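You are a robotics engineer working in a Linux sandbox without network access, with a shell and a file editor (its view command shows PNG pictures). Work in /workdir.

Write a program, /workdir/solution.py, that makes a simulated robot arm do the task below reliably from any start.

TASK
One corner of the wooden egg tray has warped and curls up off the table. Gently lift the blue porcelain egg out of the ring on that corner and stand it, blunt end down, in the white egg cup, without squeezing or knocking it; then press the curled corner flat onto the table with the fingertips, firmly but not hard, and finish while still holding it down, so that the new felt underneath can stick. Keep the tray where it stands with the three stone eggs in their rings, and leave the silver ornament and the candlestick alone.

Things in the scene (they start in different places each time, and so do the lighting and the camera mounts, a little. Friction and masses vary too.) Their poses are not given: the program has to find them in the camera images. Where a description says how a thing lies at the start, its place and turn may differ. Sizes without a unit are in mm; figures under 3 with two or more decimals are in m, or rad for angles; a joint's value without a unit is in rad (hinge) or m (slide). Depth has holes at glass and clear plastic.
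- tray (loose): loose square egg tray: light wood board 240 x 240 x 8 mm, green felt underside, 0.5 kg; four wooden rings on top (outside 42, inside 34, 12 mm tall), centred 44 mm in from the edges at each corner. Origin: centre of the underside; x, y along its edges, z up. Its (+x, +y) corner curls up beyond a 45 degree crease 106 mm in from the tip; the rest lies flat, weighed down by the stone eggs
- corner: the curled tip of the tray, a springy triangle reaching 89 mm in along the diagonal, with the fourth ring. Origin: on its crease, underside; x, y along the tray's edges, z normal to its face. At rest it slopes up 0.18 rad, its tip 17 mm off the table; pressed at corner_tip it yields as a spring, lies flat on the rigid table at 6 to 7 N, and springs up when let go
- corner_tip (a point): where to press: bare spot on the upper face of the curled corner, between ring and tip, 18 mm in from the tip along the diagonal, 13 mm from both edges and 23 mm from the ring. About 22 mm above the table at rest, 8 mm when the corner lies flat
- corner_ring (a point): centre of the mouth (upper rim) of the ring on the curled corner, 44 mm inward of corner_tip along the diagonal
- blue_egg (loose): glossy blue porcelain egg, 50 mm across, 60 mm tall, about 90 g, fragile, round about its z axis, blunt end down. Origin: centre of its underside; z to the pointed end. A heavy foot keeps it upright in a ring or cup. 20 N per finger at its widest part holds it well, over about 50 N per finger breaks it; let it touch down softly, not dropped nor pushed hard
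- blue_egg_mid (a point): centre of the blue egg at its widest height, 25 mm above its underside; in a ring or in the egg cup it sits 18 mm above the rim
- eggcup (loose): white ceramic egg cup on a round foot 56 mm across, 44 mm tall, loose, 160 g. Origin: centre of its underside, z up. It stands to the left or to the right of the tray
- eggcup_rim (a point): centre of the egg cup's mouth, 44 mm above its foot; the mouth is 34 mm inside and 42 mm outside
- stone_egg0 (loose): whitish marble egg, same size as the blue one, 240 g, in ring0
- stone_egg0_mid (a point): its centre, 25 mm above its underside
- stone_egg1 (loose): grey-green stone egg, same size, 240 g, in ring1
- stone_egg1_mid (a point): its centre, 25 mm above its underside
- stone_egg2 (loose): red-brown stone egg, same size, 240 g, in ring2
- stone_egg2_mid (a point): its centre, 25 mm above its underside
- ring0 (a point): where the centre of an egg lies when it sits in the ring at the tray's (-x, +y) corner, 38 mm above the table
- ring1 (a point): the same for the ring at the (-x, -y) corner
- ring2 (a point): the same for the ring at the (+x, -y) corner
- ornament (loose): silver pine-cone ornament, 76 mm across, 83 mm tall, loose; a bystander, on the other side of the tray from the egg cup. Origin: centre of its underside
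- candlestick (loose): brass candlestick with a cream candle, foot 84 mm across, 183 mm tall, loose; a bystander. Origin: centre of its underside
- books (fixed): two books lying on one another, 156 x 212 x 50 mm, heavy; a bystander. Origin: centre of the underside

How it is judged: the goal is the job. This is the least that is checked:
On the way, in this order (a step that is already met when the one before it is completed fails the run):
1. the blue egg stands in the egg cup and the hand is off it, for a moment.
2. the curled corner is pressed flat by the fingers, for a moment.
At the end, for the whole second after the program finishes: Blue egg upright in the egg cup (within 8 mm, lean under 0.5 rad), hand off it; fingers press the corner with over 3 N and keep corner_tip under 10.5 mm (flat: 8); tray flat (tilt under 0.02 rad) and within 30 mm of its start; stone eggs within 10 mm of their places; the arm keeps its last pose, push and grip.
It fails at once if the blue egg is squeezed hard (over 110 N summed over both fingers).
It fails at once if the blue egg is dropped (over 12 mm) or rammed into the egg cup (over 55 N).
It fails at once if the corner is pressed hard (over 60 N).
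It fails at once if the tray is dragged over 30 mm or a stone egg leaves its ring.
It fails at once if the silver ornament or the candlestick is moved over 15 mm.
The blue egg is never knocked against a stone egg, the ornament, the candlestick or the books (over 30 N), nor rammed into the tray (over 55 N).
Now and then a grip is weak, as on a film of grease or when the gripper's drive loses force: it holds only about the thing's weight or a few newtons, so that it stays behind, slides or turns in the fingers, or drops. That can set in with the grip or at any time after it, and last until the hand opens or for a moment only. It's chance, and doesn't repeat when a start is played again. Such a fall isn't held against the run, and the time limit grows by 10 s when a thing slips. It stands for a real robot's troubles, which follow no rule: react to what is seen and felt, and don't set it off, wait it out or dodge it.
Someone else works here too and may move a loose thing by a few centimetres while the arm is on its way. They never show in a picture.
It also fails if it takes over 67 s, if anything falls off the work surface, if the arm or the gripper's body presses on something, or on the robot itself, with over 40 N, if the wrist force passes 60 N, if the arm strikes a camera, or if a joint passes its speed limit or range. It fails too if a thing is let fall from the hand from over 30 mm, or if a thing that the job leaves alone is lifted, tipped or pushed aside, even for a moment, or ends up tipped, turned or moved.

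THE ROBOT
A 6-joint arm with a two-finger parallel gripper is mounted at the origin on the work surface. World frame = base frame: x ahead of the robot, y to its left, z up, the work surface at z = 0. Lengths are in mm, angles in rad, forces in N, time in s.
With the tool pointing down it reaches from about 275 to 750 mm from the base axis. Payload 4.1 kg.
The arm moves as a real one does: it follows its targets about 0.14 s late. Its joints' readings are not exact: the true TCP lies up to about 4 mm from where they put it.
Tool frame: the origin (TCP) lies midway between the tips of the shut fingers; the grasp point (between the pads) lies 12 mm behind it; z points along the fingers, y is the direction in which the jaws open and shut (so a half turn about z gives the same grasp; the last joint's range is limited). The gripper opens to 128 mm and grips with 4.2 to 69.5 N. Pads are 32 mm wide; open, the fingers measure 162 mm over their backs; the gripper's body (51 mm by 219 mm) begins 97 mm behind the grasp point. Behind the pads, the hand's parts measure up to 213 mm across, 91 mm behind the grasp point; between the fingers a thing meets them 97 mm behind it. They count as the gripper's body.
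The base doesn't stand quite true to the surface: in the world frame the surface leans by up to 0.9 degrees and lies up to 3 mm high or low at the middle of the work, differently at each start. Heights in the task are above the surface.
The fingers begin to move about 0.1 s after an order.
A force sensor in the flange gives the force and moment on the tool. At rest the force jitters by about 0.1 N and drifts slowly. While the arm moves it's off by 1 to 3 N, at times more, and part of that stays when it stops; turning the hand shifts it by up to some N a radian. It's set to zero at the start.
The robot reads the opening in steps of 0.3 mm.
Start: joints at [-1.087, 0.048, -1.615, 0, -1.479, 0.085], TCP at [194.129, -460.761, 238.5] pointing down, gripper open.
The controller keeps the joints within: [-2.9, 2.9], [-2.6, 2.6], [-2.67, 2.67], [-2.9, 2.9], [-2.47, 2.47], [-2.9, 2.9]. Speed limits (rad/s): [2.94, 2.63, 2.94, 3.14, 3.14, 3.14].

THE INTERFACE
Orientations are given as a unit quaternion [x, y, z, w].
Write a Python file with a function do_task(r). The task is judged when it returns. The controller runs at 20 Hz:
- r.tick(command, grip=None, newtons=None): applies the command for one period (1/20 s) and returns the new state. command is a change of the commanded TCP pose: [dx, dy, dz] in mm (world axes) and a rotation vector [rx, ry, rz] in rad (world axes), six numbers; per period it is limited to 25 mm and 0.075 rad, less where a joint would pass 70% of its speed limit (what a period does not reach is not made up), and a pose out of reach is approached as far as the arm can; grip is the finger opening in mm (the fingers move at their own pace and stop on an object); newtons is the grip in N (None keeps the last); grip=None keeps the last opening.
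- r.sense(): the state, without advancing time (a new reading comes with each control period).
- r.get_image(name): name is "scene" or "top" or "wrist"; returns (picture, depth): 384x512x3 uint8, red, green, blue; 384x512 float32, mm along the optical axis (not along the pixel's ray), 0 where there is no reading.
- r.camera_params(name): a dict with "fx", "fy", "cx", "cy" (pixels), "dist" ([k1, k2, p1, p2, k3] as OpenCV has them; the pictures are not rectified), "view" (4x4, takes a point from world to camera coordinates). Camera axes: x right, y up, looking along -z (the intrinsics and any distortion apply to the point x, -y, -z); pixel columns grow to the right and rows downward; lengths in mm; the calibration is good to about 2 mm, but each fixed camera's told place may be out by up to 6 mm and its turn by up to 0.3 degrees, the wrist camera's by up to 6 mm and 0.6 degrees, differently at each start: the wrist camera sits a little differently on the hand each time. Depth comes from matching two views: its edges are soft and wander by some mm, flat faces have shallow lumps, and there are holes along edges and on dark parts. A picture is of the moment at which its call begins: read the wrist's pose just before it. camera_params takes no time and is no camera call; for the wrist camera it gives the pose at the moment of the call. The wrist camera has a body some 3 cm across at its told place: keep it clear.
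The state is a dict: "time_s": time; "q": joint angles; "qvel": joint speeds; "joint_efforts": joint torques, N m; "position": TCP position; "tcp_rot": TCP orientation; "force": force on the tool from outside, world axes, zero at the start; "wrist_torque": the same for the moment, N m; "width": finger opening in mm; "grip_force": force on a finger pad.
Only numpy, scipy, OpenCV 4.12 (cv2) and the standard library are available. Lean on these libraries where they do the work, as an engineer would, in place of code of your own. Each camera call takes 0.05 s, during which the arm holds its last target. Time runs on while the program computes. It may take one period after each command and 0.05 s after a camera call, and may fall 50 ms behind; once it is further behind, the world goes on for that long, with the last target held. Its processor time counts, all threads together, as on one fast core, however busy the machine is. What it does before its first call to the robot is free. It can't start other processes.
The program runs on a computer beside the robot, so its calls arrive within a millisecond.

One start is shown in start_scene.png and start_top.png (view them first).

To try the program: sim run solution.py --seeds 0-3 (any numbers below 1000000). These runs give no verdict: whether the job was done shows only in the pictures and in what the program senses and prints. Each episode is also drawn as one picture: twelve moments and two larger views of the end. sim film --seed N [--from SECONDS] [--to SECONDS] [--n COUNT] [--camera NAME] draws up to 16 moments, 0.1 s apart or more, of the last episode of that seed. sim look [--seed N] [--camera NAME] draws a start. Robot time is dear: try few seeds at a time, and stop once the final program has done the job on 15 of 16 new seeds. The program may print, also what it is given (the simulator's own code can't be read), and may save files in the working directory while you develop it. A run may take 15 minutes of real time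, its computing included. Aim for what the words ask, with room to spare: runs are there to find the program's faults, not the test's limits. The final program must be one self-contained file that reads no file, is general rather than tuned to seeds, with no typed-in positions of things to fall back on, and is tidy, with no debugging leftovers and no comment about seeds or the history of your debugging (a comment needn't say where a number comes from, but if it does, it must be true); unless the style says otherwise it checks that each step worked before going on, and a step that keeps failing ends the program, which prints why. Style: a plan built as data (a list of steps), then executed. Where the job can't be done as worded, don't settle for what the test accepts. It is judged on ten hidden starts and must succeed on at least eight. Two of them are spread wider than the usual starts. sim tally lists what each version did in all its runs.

View /workdir/start_scene.png

View /workdir/start_top.png

```bash
cd /workdir; ls -la; sim --help; sim run --help; sim look --help; sim film --help; nproc; python3 -c "import cv2,scipy,numpy;print(cv2.__version__,scipy.__version__,numpy.__version__)"; python3 -c "import matplotlib"
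```

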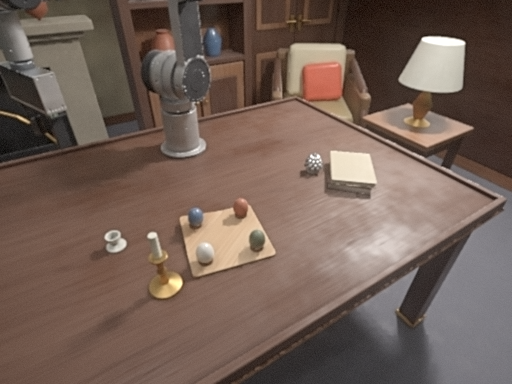

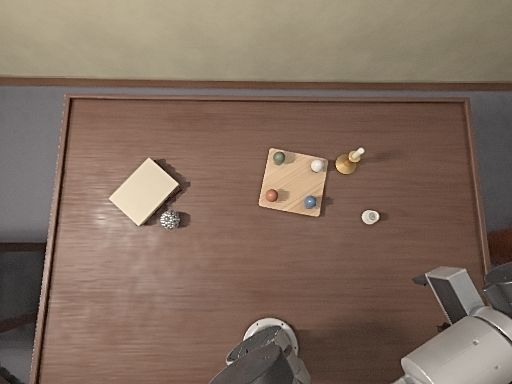

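```text
total 532
drwxr-xr-x  3 agent agent   4096 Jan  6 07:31 .
drwxr-xr-x 23 root  root    4096 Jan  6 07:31 ..
drwxr-xr-x  2 agent agent   4096 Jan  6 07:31 pics
-rw-r--r--  1 agent agent 276894 Jan  1  1970 start_scene.png
-rw-r--r--  1 agent agent 253420 Jan  1  1970 start_top.png
usage: sim [-h] {run,look,film,tally} ...

positional arguments:
  {run,look,film,tally}

options:
  -h, --help            show this help message and exit
usage: sim run [-h] [--seeds SEEDS] [--film] program

positional arguments:
  program

options:
  -h, --help     show this help message and exit
  --seeds SEEDS
  --film
usage: sim look [-h] [--seed SEED] [--camera CAMERA]

options:
  -h, --help       show this help message and exit
  --seed SEED
  --camera CAMERA
usage: sim film [-h] [--seed SEED] [--from START] [--to STOP] [--n N]
                [--camera CAMERA]

options:
  -h, --help       show this help message and exit
  --seed SEED
  --from START
  --to STOP
  --n N
  --camera CAMERA
4
4.12.0 1.16.1 2.3.5
Traceback (most recent call last):
  File "<string>", line 1, in <module>
    import matplotlib
ModuleNotFoundError: No module named 'matplotlib'
```

```bash
cd /workdir; mkdir -p d; cat > probe.py <<'E'
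import numpy as np, pickle, time, os
def do_task(r):
    s=r.sense(); print(s)
    out={'s':s}
    for n in ('scene','top','wrist'):
        p=r.camera_params(n); out[n]=(p,)+tuple(r.get_image(n)); print(n,p)
    k=len([f for f in os.listdir('d') if f.startswith('p')])
    pickle.dump(out,open('d/p%d_%d.pkl'%(k,int(abs(out['top'][0]['view'][0][3])*1000)),'wb'))
E
sim run probe.py --seeds 0; ls d pics; for i in 1 2 3 4 5 6 7 8; do sim look --seed $i --camera top; done
```

```text
seed 0: ran (1.45 s)
  peaks (forces smoothed over 0.04 s; joint_speed as a share of its limit): {'wrist_N': 0.02, 'joint_speed': 0.0}
  printed:
    {'time_s': 0.0, 'q': array([-1.08710792e+00,  4.85625151e-02, -1.61558845e+00,  8.97488310e-05,
           -1.47894734e+00,  8.48710739e-02]), 'qvel': array([ 1.22531763e-03, -6.34666652e-04, -2.34254906e-03, -7.97296820e-04,
           -1.36801130e-03,  1.88387317e-05]), 'joint_efforts': array([-1.33830704e-01, -3.20929537e+01,  3.03447390e+01, -1.49148530e+00,
            5.95507692e-02,  2.12428497e-02]), 'position': array([ 193.91002483, -460.27574213,  237.79153518]), 'tcp_rot': array([ 8.33162746e-01, -5.53027369e-01, -6.38799892e-04, -4.00852414e-04]), 'force': array([0., 0., 0.]), 'wrist_torque': array([-4.08678976e-05, -5.75024376e-04,  3.47838225e-04]), 'grip_force': 0.0, 'width': 128.51999999999998}
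    scene {'fx': 308.1309145748453, 'fy': 308.1309145748453, 'cx': 253.55369933020074, 'cy': 189.40691090317864, 'dist': array([-0.01818485,  0.        ,  0.        ,  0.        ,  0.        ]), 'view': array([[ 5.14101822e-01,  8.57665482e-01,  1.04516848e-02,
            -3.14057810e+02],
           [-5.41007017e-01,  3.14786575e-01,  7.79885132e-01,
             2.31296999e+02],
           [ 6.65590508e-01, -4.06594802e-01,  6.25835396e-01,
            -1.41320586e+03],
           [ 0.00000000e+00,  0.00000000e+00,  0.00000000e+00,
             1.00000000e+00]])}
    top {'fx': 307.3729046979224, 'fy': 307.3729046979224, 'cx': 258.5673164006157, 'cy': 191.46661912259552, 'dist': array([0.01608456, 0.        , 0.        , 0.        , 0.        ]), 'view': array([[-7.29839690e-03, -9.99951780e-01, -6.57051726e-03,
             3.44779614e+01],
           [ 9.83531917e-01, -8.36485642e-03,  1.80540849e-01,
            -5.48125896e+02],
           [-1.80587104e-01, -5.14465467e-03,  9.83545541e-01,
            -1.10251586e+03],
           [ 0.00000000e+00,  0.00000000e+00,  0.00000000e+00,
             1.00000000e+00]])}
    wrist {'fx': 379.99854243931645, 'fy': 379.99854243931645, 'cx': 251.86746358754368, 'cy': 186.6071937001324, 'dist': array([-0.00239109,  0.        ,  0.        ,  0.        ,  0.        ]), 'view': array([[-9.21517944e-01, -3.88335419e-01,  5.30265977e-04,
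             2.16379670e+01],
           [ 3.79093595e-01, -8.99881598e-01, -2.15641266e-01,
            -4.60362819e+02],
           [ 8.42183179e-02, -1.98516275e-01,  9.76472510e-01,
            -5.42507119e+02],
           [ 0.00000000e+00,  0.00000000e+00,  0.00000000e+00,
             1.00000000e+00]])}
1 run
d:
p0_34477.pkl

pics:
picture: /workdir/pics/look_1.png
picture: /workdir/pics/look_2.png
picture: /workdir/pics/look_3.png
picture: /workdir/pics/look_4.png
picture: /workdir/pics/look_5.png
picture: /workdir/pics/look_6.png
picture: /workdir/pics/look_7.png
picture: /workdir/pics/look_8.png
```

```bash
cd /workdir; python3 -c "
import cv2,numpy as np,pickle
ims=[cv2.imread('pics/look_%d.png'%i) for i in range(1,9)];print(ims[0].shape)
ims=[cv2.resize(i,(512,384)) for i in ims]
d=pickle.load(open('d/p0_34477.pkl','rb'))
ims.append(d['wrist'][1][...,::-1])
cv2.imwrite('m.png',np.vstack([np.hstack(ims[i:i+3]) for i in (0,3,6)]))
from scipy.spatial.transform import Rotation as R
T=np.eye(4);T[:3,:3]=R.from_quat(d['s']['tcp_rot']).as_matrix();T[:3,3]=d['s']['position']
np.set_printoptions(suppress=True,precision=3)
print(T);print(np.linalg.inv(T)@np.linalg.inv(d['wrist'][0]['view']))
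for n in ('top','scene'):print(np.linalg.inv(d[n][0]['view']))
"
```

View /workdir/m.png

```text
(384, 512, 3)
[[   0.388   -0.922   -0.001  193.91 ]
 [  -0.922   -0.388    0.001 -460.276]
 [  -0.002    0.      -1.     237.792]
 [   0.       0.       0.       1.   ]]
[[   0.       0.977    0.214   66.773]
 [   1.       0.      -0.     -21.91 ]
 [  -0.       0.214   -0.977 -192.769]
 [   0.       0.       0.       1.   ]]
[[  -0.007    0.984   -0.181  340.251]
 [  -1.      -0.008   -0.005   24.219]
 [  -0.007    0.181    0.984 1183.56 ]
 [   0.       0.       0.       1.   ]]
[[   0.514   -0.541    0.666 1227.207]
 [   0.858    0.315   -0.407 -378.055]
 [   0.01     0.78     0.626  707.332]
 [   0.       0.       0.       1.   ]]
```

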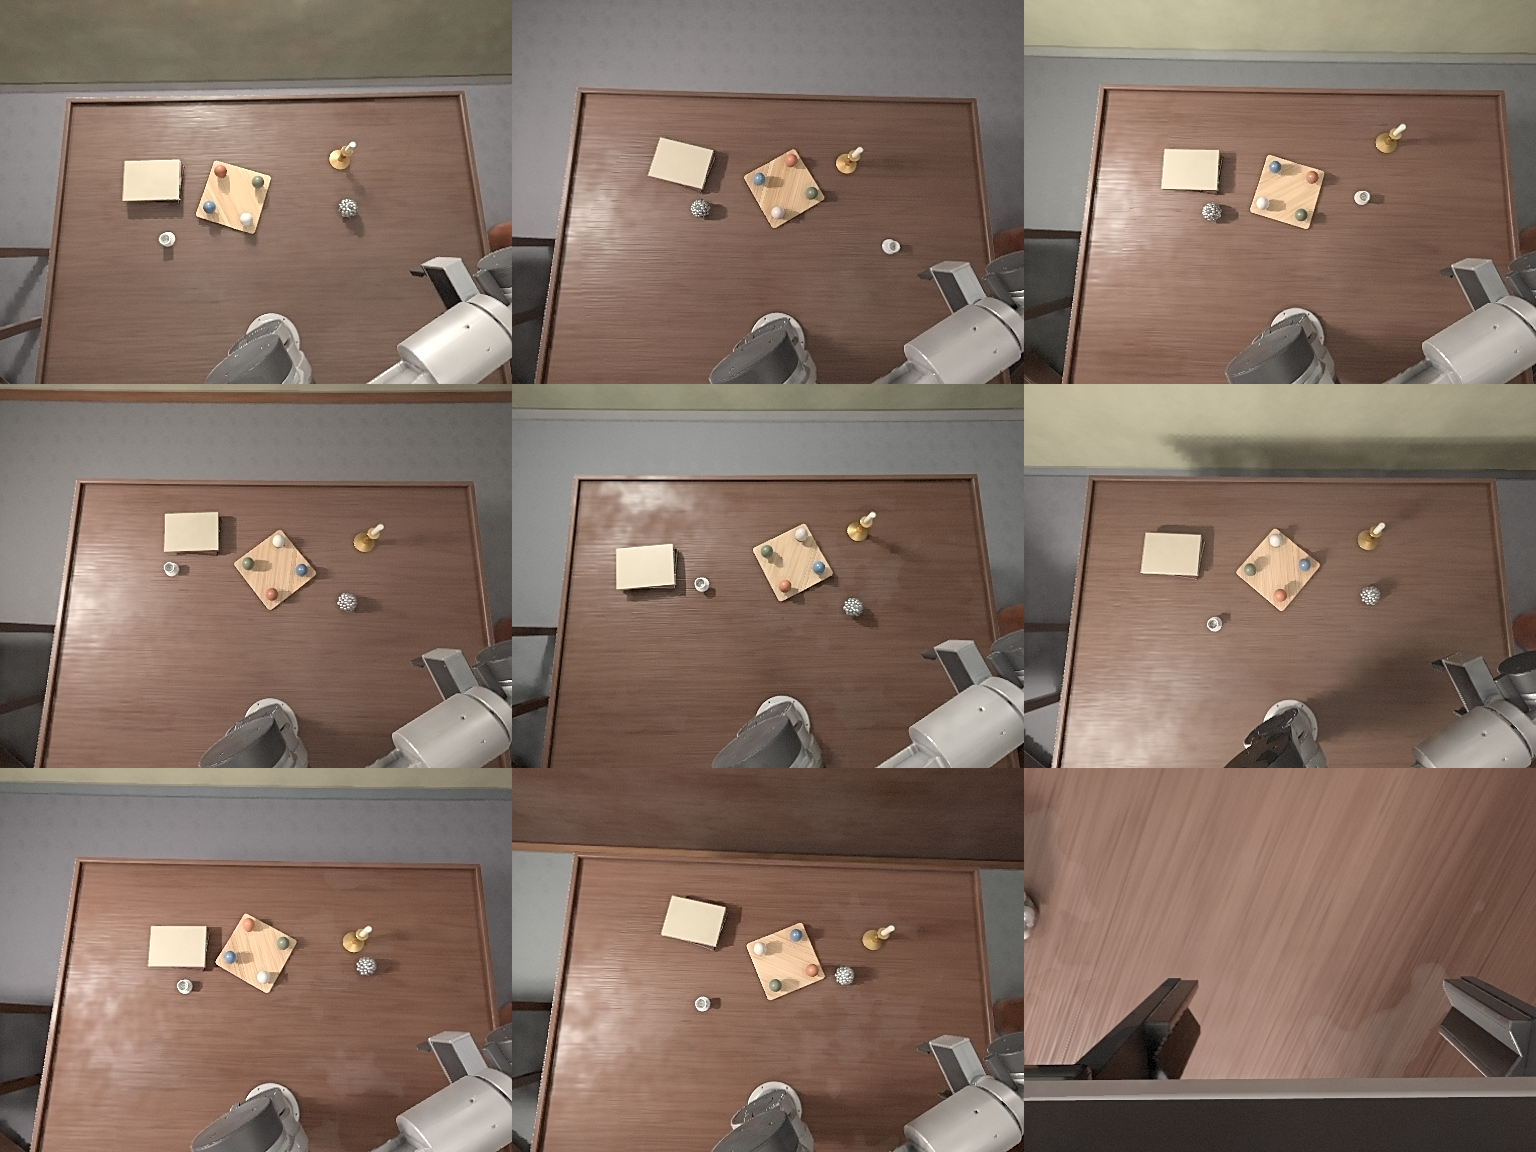

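```bash
cd /workdir; cat > u.py <<'E'
import cv2,numpy as np,pickle
np.set_printoptions(suppress=True,precision=2,linewidth=160)
def cloud(p,d):
    K=np.array([[p['fx'],0,p['cx']],[0,p['fy'],p['cy']],[0,0,1]])
    u,v=np.meshgrid(np.arange(512.),np.arange(384.))
    n=cv2.undistortPoints(np.stack([u,v],-1).reshape(-1,1,2),K,p['dist']).reshape(384,512,2)
    c=np.stack([n[...,0]*d,-n[...,1]*d,-d],-1)
    T=np.linalg.inv(p['view']); return c@T[:3,:3].T+T[:3,3]
def col(h,a,b,d):
    o=cv2.applyColorMap(np.clip((h-a)/(b-a)*255,0,255).astype(np.uint8),cv2.COLORMAP_TURBO);o[d==0]=0;return o
E
python3 -c "
from u import *
d=pickle.load(open('d/p0_34477.pkl','rb'))
rows=[]
for n,(x,y) in (('top',(220,120)),('scene',(90,180))):
    p,im,dp=d[n];P=cloud(p,dp)
    f=lambda a:cv2.resize(a[y:y+130,x:x+200],None,fx=4,fy=4,interpolation=cv2.INTER_NEAREST)
    rows.append(np.hstack([f(im[...,::-1]),f(col(P[...,2],-15,85,dp))]))
cv2.imwrite('m.png',np.vstack(rows))
"
```

View /workdir/m.png

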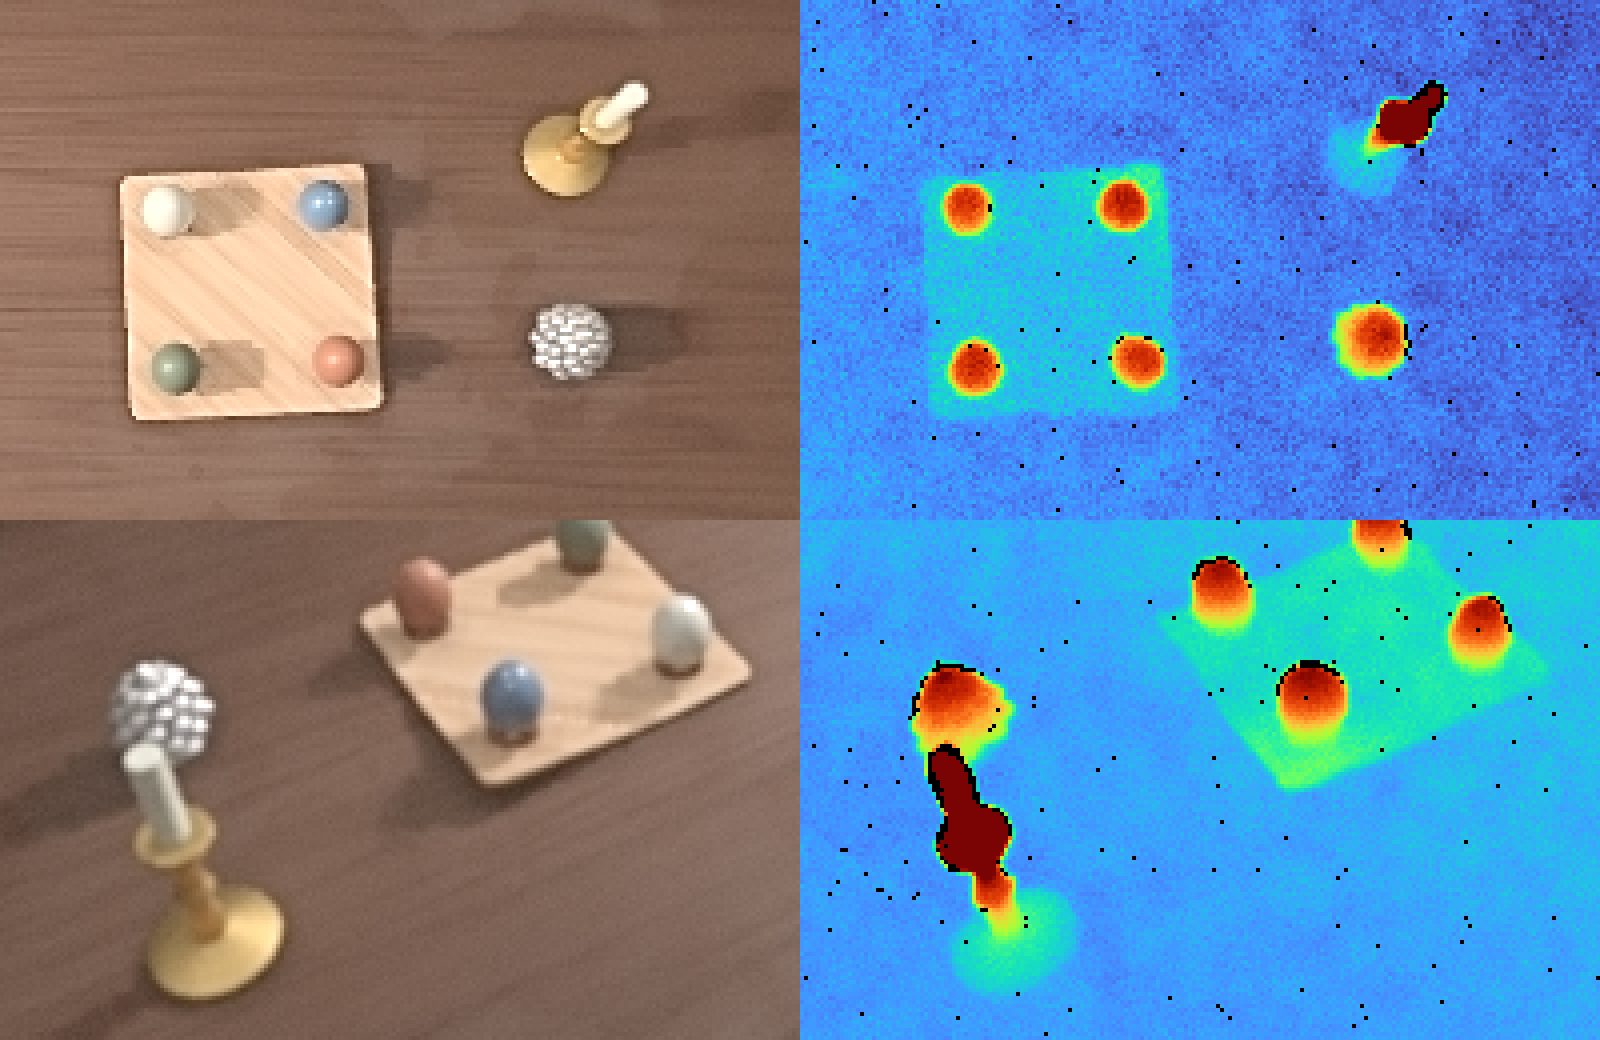

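```bash
cd /workdir; cat > probe.py <<'E'
import numpy as np, pickle, time, os, cv2
from scipy.spatial.transform import Rotation as R
from scipy import ndimage as ndi
def cloud(p,d):
    K=np.array([[p['fx'],0,p['cx']],[0,p['fy'],p['cy']],[0,0,1]])
    u,v=np.meshgrid(np.arange(512.),np.arange(384.))
    n=cv2.undistortPoints(np.stack([u,v],-1).reshape(-1,1,2),K,p['dist']).reshape(384,512,2)
    c=np.stack([n[...,0]*d,-n[...,1]*d,-d],-1)
    T=np.linalg.inv(p['view']); return c@T[:3,:3].T+T[:3,3]
def down(y): return R.from_euler('z',y)*R.from_euler('x',np.pi)
def do_task(r):
    s=r.sense(); out=[]; log=[]
    def snap(tag,n='wrist'):
        s=r.sense();p=r.camera_params(n); out.append((tag,s,p)+tuple(r.get_image(n))); return out[-1][2:]
    st={'p':np.array([194.129,-460.761,238.5]),'y':-1.172}
    def go(p,y,grip=None,v=300,wait=8):
        p=np.array(p,float);n=int(max(np.linalg.norm(p-st['p'])/v*20*1.5,abs(y-st['y'])/0.07*1.5,4))+1
        t=np.linspace(0,1,n+1);t=t*t*(3-2*t)
        for a in np.diff(t): log.append(r.tick(list((p-st['p'])*a)+[0,0,(y-st['y'])*a],grip=grip))
        st['p']=p;st['y']=y
        for i in range(wait): log.append(r.tick([0]*6,grip=grip))
        print(p.round(1),round(y,2),(log[-1]['position']-p).round(2),log[-1]['force'].round(2),log[-1]['q'].round(2),log[-1]['width'],log[-1]['time_s'])
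    p,im,d=snap('top','top');snap('scene','scene');snap('open')
    P=cloud(p,d);f=im.astype(int)
    ok=(P[...,0]>200)&(P[...,0]<850)&(abs(P[...,1])<600)&(d>0)
    m=ok&(P[...,2]>30)&(P[...,2]<100)&(f[...,2]>f[...,0]+25)
    egg=np.median(P[m],0)
    lab,n=ndi.label(ok&(P[...,2]>22))
    for i in range(1,n+1):
        q=P[lab==i]
        if len(q)>20:
            print(len(q),q.mean(0).round(),np.percentile(q[:,2],95),f[lab==i].mean(0))
            if len(q)<300 and np.percentile(q[:,2],95)<55: cup=q.mean(0)
    go([egg[0],egg[1],240],0,grip=0);snap('shut')
    go([egg[0],egg[1],240],0,grip=50,wait=16);snap('w50')
    go([egg[0],egg[1],240],0,grip=90,wait=16);snap('e240')
    for y in (0,1.57,-1.57):
        go([egg[0],egg[1],240],y,wait=0)
        go([egg[0],egg[1],110],y);snap('e110')
        go([egg[0],egg[1],240],y,wait=0)
    go([cup[0],cup[1],240],-1.57);snap('c240')
    go([cup[0],cup[1],100],-1.57);snap('c100')
    go([cup[0],cup[1],100],0);snap('c100')
    pickle.dump((out,log),open('d/q%d.pkl'%len(os.listdir('d')),'wb'))
E
sim run probe.py --seeds 0; ls d; python3 -c "
from u import *
out,log=pickle.load(open('d/q1.pkl','rb'))
ims=[o[3][...,::-1] for o in out[3:]]
cv2.imwrite('m.png',np.vstack([np.hstack(ims[i:i+3]) for i in (0,3,6)]))
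ims=[col(cloud(o[2],o[4])[...,2],-10,130,o[4]) for o in out[3:]]
cv2.imwrite('m2.png',np.vstack([np.hstack(ims[i:i+3]) for i in (0,3,6)]))
"
```

View /workdir/m.png

View /workdir/m2.png

```text
seed 0: ran (24.35 s)
  peaks (forces smoothed over 0.04 s; joint_speed as a share of its limit): {'wrist_N': 1.84, 'joint_speed': 0.44}
  printed:
    165 [ 687. -375.  101.] 173.57959288476675 [217.18181818 190.07272727 146.91515152]
    2553 [601. 472.  55.] 61.49649772496987 [239.94594595 231.22052487 203.59733647]
    176 [ 628. -132.   54.] 77.0497502425714 [165.96022727 165.125      166.29545455]
    151 [623.  19.  55.] 74.08869972741763 [233.64900662 219.54304636 197.09271523]
    284 [ 495. -352.   55.] 75.44190940917915 [196.5        186.70070423 179.3028169 ]
    169 [ 477. -137.   56.] 75.25576507634192 [211.83431953 151.79289941 121.19526627]
    165 [471.  12.  57.] 75.08423251539821 [163.01212121 152.64848485 125.44242424]
    114 [468. 413.  36.] 44.47230798422231 [213.45614035 208.19298246 197.04385965]
    6359 [ 248. -353.  592.] 694.5064706321546 [153.64381192 147.33354301 141.3058657 ]
    52 [202.  18. 687.] 705.9783959249223 [93.34615385 88.21153846 84.65384615]
    [ 621.6 -124.7  240. ] 0 [-0.53 -0.05  0.19] [-7.33 -3.05 -0.57] [-0.13  0.42 -1.17  0.   -1.55 -0.13] 0.54 3.3
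    [ 621.6 -124.7  240. ] 0 [ 0.01  0.03 -0.01] [-8.26 -2.88 -0.34] [-0.13  0.42 -1.17  0.   -1.55 -0.13] 49.95 4.4
    [ 621.6 -124.7  240. ] 0 [-0.02  0.05 -0.  ] [-8.28 -3.05 -0.98] [-0.13  0.42 -1.17  0.   -1.55 -0.13] 89.91000000000001 5.5
    [ 621.6 -124.7  240. ] 0 [-0.02  0.04  0.01] [-8.17 -2.9  -0.82] [-0.13  0.42 -1.17  0.   -1.55 -0.13] 89.91000000000001 5.8
    [ 621.6 -124.7  110. ] 0 [ 1.37 -0.24  2.06] [-8.41 -2.88  0.31] [-0.13  0.48 -1.37 -0.   -1.29 -0.13] 89.91000000000001 6.9
    [ 621.6 -124.7  240. ] 0 [  2.4   -0.37 -10.34] [-8.24 -3.62  0.83] [-0.13  0.42 -1.19 -0.   -1.52 -0.13] 89.91000000000001 7.65
    [ 621.6 -124.7  240. ] 1.57 [-1.41  0.12 -2.  ] [ -4.7  -12.86  -0.33] [-0.13  0.42 -1.17 -0.   -1.55 -1.67] 89.91000000000001 9.35
    [ 621.6 -124.7  110. ] 1.57 [ 1.3  -0.23  2.  ] [ -5.83 -12.5   -0.48] [-0.13  0.48 -1.37 -0.   -1.29 -1.7 ] 89.91000000000001 10.45
    [ 621.6 -124.7  240. ] 1.57 [  2.38  -0.36 -10.35] [ -6.62 -12.07   0.17] [-0.13  0.42 -1.19 -0.   -1.52 -1.7 ] 89.91000000000001 11.2
    [ 621.6 -124.7  240. ] -1.57 [-1.35  0.12 -2.06] [ 2.44 -0.68 -0.22] [-0.13  0.43 -1.17 -0.   -1.55  1.42] 89.91000000000001 14.6
    [ 621.6 -124.7  110. ] -1.57 [ 1.34 -0.23  2.04] [ 2.93 -0.5  -0.15] [-0.13  0.48 -1.37 -0.   -1.29  1.44] 89.91000000000001 15.7
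    [ 621.6 -124.7  240. ] -1.57 [  2.41  -0.22 -10.35] [ 1.85 -1.59  0.87] [-0.13  0.42 -1.19  0.   -1.52  1.44] 89.91000000000001 16.45
    [468.2 413.2 240. ] -1.57 [ 0.05 -0.61 -0.17] [ 2.4  -1.26 -0.45] [ 0.79  0.4  -1.21  0.   -1.54  2.36] 89.91000000000001 19.65
    [468.2 413.2 100. ] -1.57 [0.99 0.92 2.04] [ 2.   -1.2   0.61] [ 0.79  0.46 -1.41 -0.   -1.27  2.36] 89.91000000000001 20.85
    [468.2 413.2 100. ] 0 [0.02 0.07 0.12] [-7.47 -3.05 -0.07] [ 0.79  0.46 -1.41 -0.   -1.27  0.79] 89.91000000000001 23.0
seed 0 drawn, picture: /workdir/pics/film_2_0.png
1 run
p0_34477.pkl
q1.pkl
```

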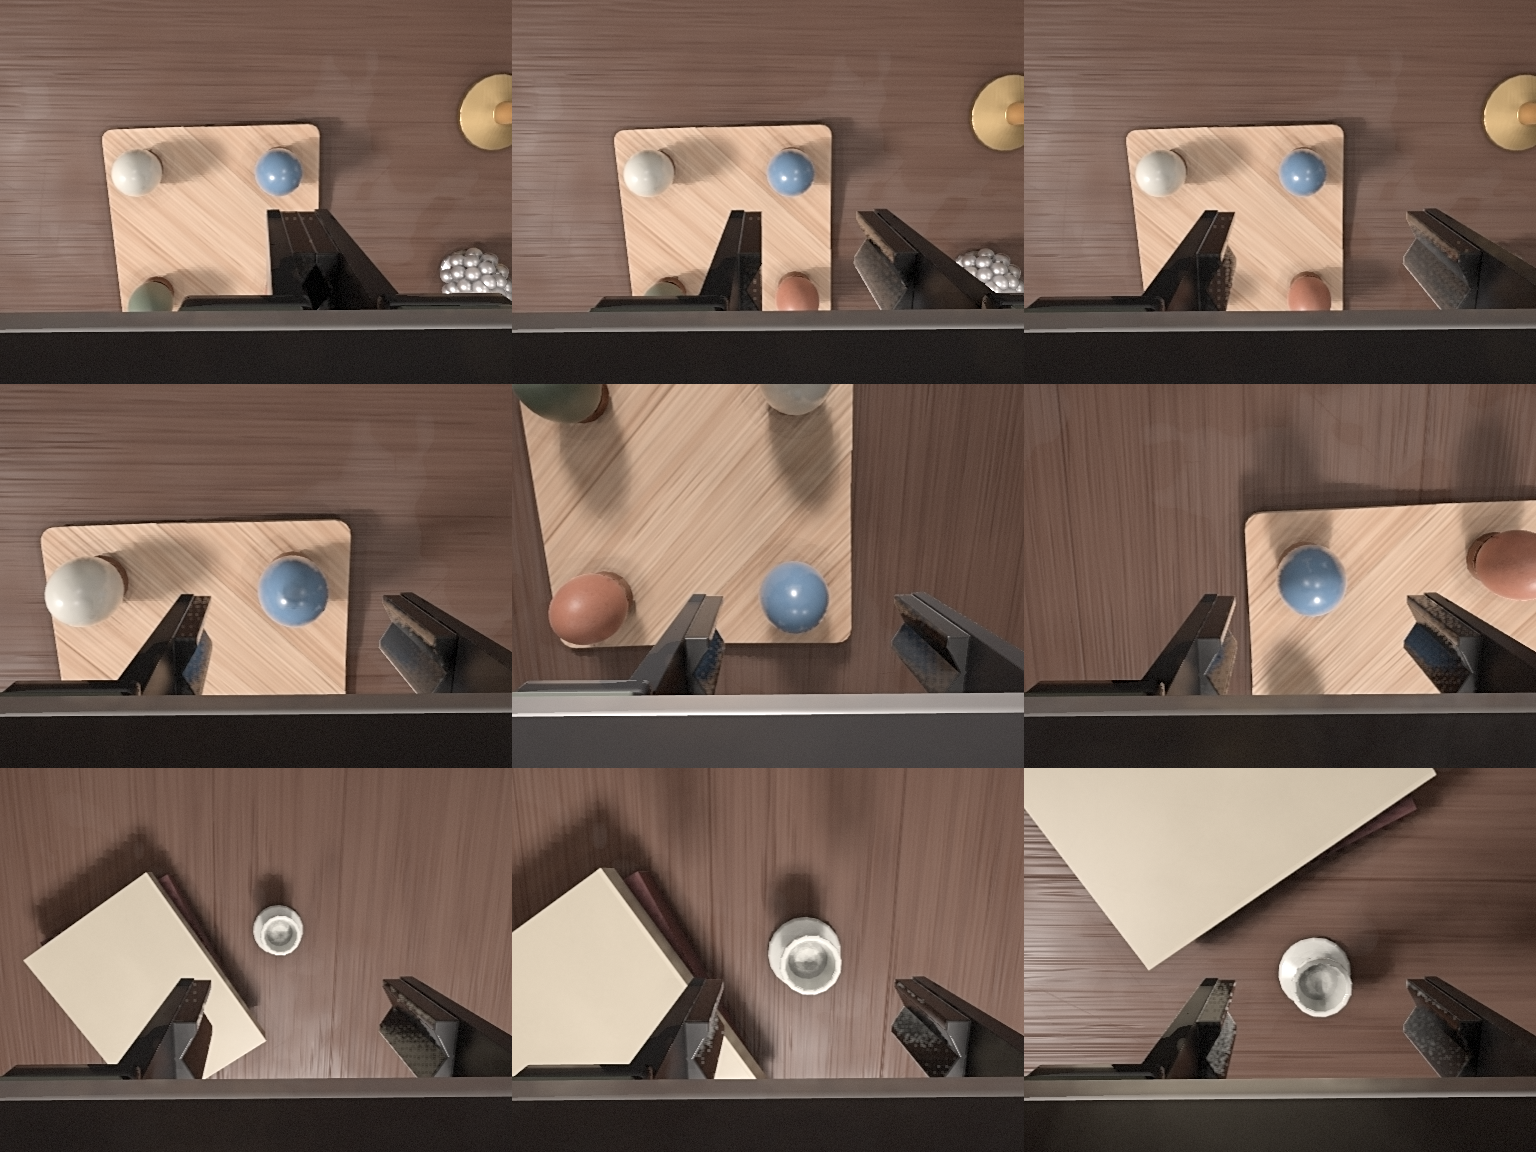

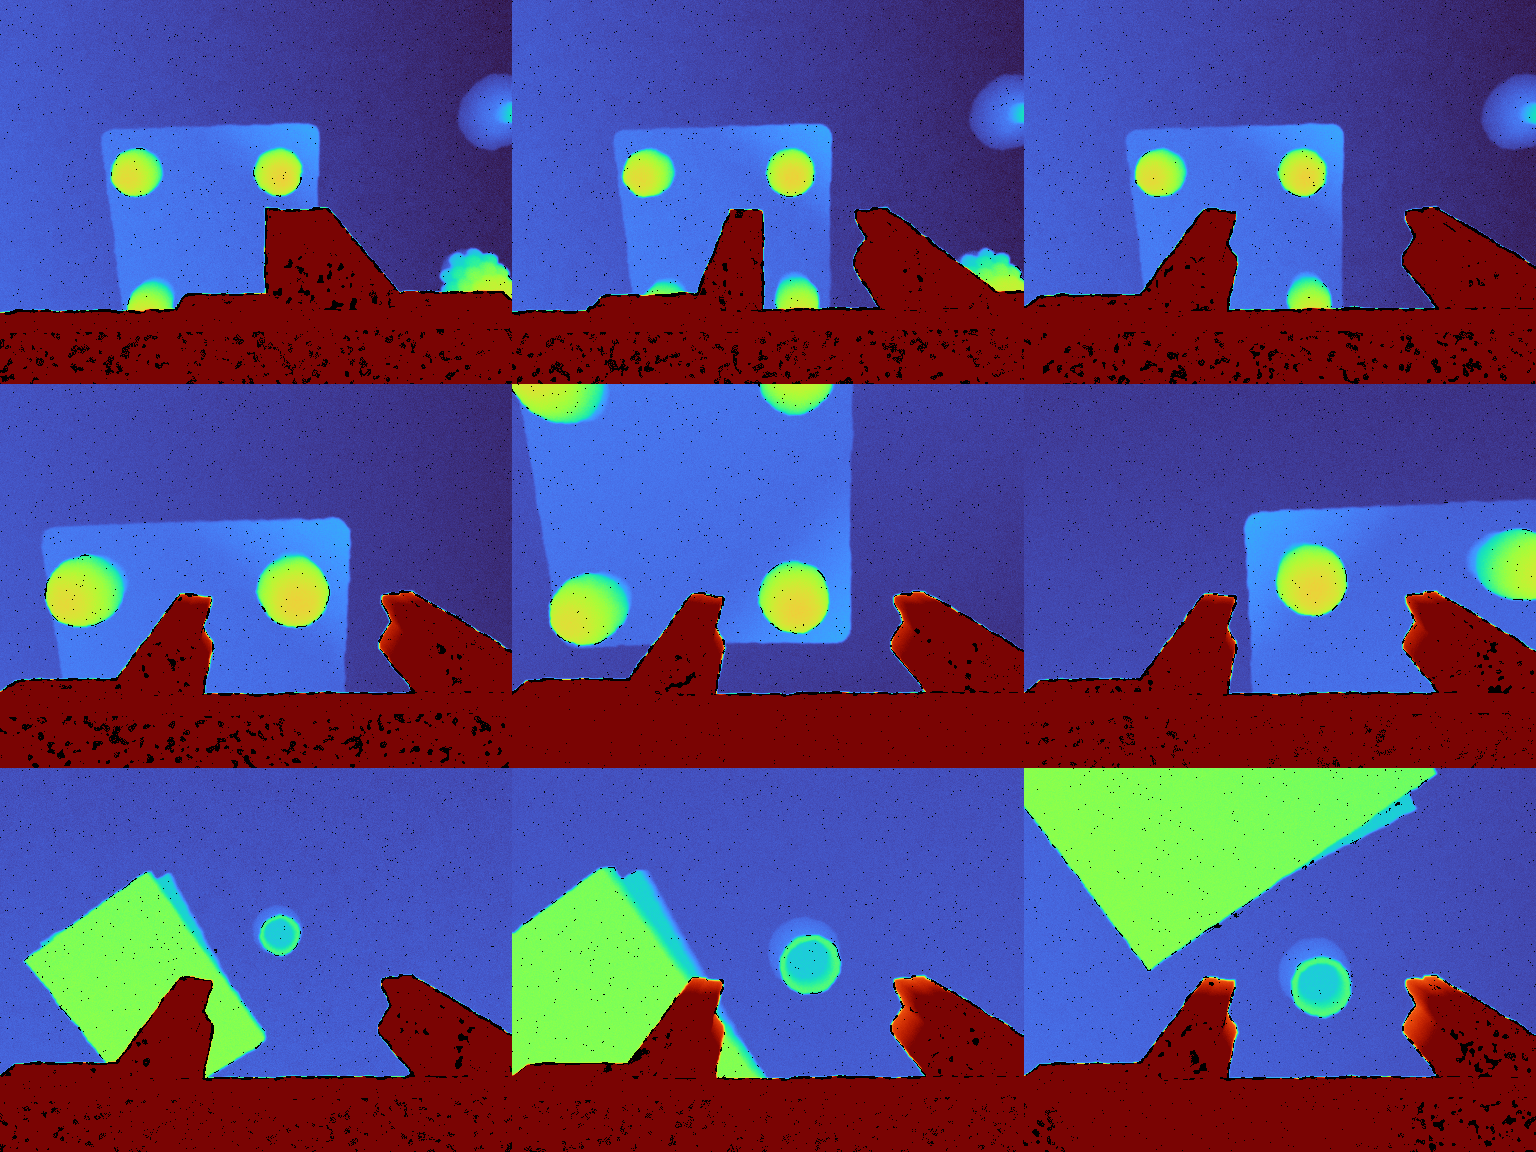

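```bash
cd /workdir; cat > a.py <<'E'
from u import *
from scipy.spatial.transform import Rotation as R
from scipy.optimize import least_squares
out,log=pickle.load(open('d/q1.pkl','rb'))
def tool(s,P): return (P-s['position'])@R.from_quat(s['tcp_rot']).as_matrix()
for tag,s,p,im,d in out[2:]:
    P=cloud(p,d);f=im.astype(int);T=tool(s,P)
    if tag[0]=='e':
        m=(d>0)&(f[...,2]>f[...,0]+25)&(T[...,2]>10)
        m=cv2.erode(m.astype(np.uint8),np.ones((5,5)))>0
        q=P[m]
        res=lambda c:(np.sqrt(((q-c)**2/np.array([25,25,35])**2).sum(1))-1)*25
        o=least_squares(res,np.median(q,0)-[0,0,25],loss='soft_l1',f_scale=.5);print(tag,o.x,np.std(o.fun),len(q),q[:,2].max())
    if tag[0]=='c':
        m=(d>0)&(f.min(-1)>150)&(np.linalg.norm(P[...,:2]-[468,413],axis=-1)<35)
        q=P[m];q=q[q[:,2]>np.percentile(q[:,2],95)-4]
        o=least_squares(lambda c:np.linalg.norm(q[:,:2]-c[:2],axis=1)-c[2],[468,413,19]);print(tag,o.x,q[:,2].mean())
# hand picture
rows=[]
for k in (2,3,4,5):
    tag,s,p,im,d=out[k];T=tool(s,cloud(p,d))[(d>0)];T=T[T[:,2]<20]
    a=np.zeros((400,800,3),np.uint8)+255;b=np.zeros((400,400,3),np.uint8)+255
    for x in range(-100,101,10):
        cv2.line(a,(400+x*4,0),(400+x*4,400),(200,200,200) if x else (0,0,255));cv2.line(b,(200+x*4,0),(200+x*4,400),(200,200,200) if x else (0,0,255))
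        for i in (a,b):cv2.line(i,(0,360+x*4),(800,360+x*4),(200,200,200) if x else (0,0,255))
    for x,y,z in T:
        if -90<z<9:
            if abs(y)<99:a[int(360+z*4),int(400+y*4)]=0
            if abs(x)<49:b[int(360+z*4),int(200+x*4)]=0
    rows.append(np.hstack([a,b]))
cv2.imwrite('m.png',np.vstack(rows))
for s in log[105:140]:print(round(s['time_s'],2),s['position'],s['force'])
for s in log[:12]+log[60:80]:print(round(s['time_s'],2),s['width'],s['grip_force'])
E
python3 a.py
```

View /workdir/m.png

View /workdir/pics/film_2_0.png

```text
e240 [ 618.72 -130.26   41.96] 0.4871168987539742 722 78.45203322349619
e110 [ 618.68 -132.44   42.11] 0.45304560601293903 1790 78.30378561415677
e110 [ 622.25 -133.94   42.11] 0.4650043669659211 2116 79.00462238955575
e110 [ 620.45 -128.6    42.04] 0.45387559165353797 1724 78.19916139478775
c240 [461.51 409.8   18.38] 49.07830700196959
c100 [460.51 408.52  18.14] 46.85318338752764
c100 [-556.25  412.84 1047.36] 224.81002926622813
5.6 [ 621.54 -124.7   240.  ] [-8.29 -3.46 -0.83]
5.65 [ 621.53 -124.7   240.01] [-8.28 -2.86 -0.4 ]
5.7 [ 621.53 -124.7   240.01] [-8.38 -2.74 -0.65]
5.75 [ 621.52 -124.7   240.01] [-8.02 -3.05 -0.85]
5.8 [ 621.53 -124.71  240.01] [-8.17 -2.9  -0.82]
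5.85 [ 621.54 -124.69  240.02] [-8.07 -3.09 -0.64]
5.9 [ 621.53 -124.7   239.98] [-8.47 -3.1  -0.07]
5.95 [ 622.17 -124.78  239.28] [-7.48 -3.19  0.65]
6.0 [ 623.44 -124.98  236.64] [-6.65 -2.17  1.83]
6.05 [ 624.31 -125.17  231.11] [-7.57 -3.04  2.01]
6.1 [ 624.3  -125.16  222.42] [-7.16 -1.99  1.93]
6.15 [ 623.71 -125.07  211.28] [-7.58 -2.46  1.7 ]
6.2 [ 622.92 -124.98  198.43] [-7.53 -3.09  1.09]
6.25 [ 622.11 -124.87  184.64] [-8.67 -3.11  0.6 ]
6.3 [ 621.34 -124.77  170.5 ] [-9.05 -4.01  0.2 ]
6.35 [ 620.67 -124.67  156.62] [-8.08 -3.35  0.72]
6.4 [ 620.02 -124.6   143.47] [-8.09 -3.08 -1.24]
6.45 [ 619.35 -124.5   131.59] [-7.86 -2.45 -1.11]
6.5 [ 618.66 -124.41  121.47] [-8.89 -3.37 -1.57]
6.55 [ 617.99 -124.31  113.83] [-8.93 -3.67 -1.9 ]
6.6 [ 617.75 -124.28  109.28] [-8.13 -3.46 -1.51]
6.65 [ 618.4  -124.38  107.79] [-7.77 -2.94 -1.37]
6.7 [ 619.73 -124.54  108.3 ] [-6.96 -2.52 -0.36]
6.75 [ 621.11 -124.74  109.53] [-7.67 -2.72  0.11]
6.8 [ 622.18 -124.87  110.8 ] [-8.34 -2.87 -0.12]
6.85 [ 622.75 -124.96  111.67] [-7.35 -2.89 -0.12]
6.9 [ 622.92 -124.98  112.06] [-8.41 -2.88  0.31]
7.0 [ 622.84 -124.96  111.99] [-8.13 -2.15 -0.39]
7.05 [ 622.72 -124.95  111.9 ] [-7.77 -3.04 -0.59]
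7.1 [ 621.86 -124.84  112.12] [-7.57 -2.21 -0.95]
7.15 [ 620.13 -124.59  113.96] [-7.73 -2.74 -1.25]
7.2 [ 618.78 -124.43  118.68] [-8.02 -2.25 -2.47]
7.25 [ 618.43 -124.38  126.78] [-8.32 -3.02 -3.37]
7.3 [ 618.96 -124.44  137.85] [-7.71 -3.55 -2.17]
7.35 [ 619.81 -124.56  151.01] [-6.52 -2.94 -0.06]
0.2 128.51999999999998 0.0
0.25 128.51999999999998 0.0
0.3 123.92999999999999 0.0
0.35 115.29 0.0
0.4 105.57 0.0
0.45 95.31 0.0
0.5 84.78 0.0
0.55 73.98 0.0
0.6 63.45 0.0
0.65 52.92 0.0
0.7 42.39 0.0
0.75 31.59 0.0
3.2 0.54 0.0
3.25 0.54 0.0
3.3 0.54 0.0
3.4 0.54 0.0
3.45 0.54 0.0
3.5 5.13 0.0
3.55 13.5 0.0
3.6 23.490000000000002 0.0
3.65 33.75 0.0
3.7 43.47 0.0
3.75 47.79 0.0
3.8 49.14 0.0
3.85 49.68 0.0
3.9 49.95 0.0
3.95 49.95 0.0
4.0 49.95 0.0
4.05 49.95 0.0
4.1 49.95 0.0
4.15 49.95 0.0
4.2 49.95 0.0
```

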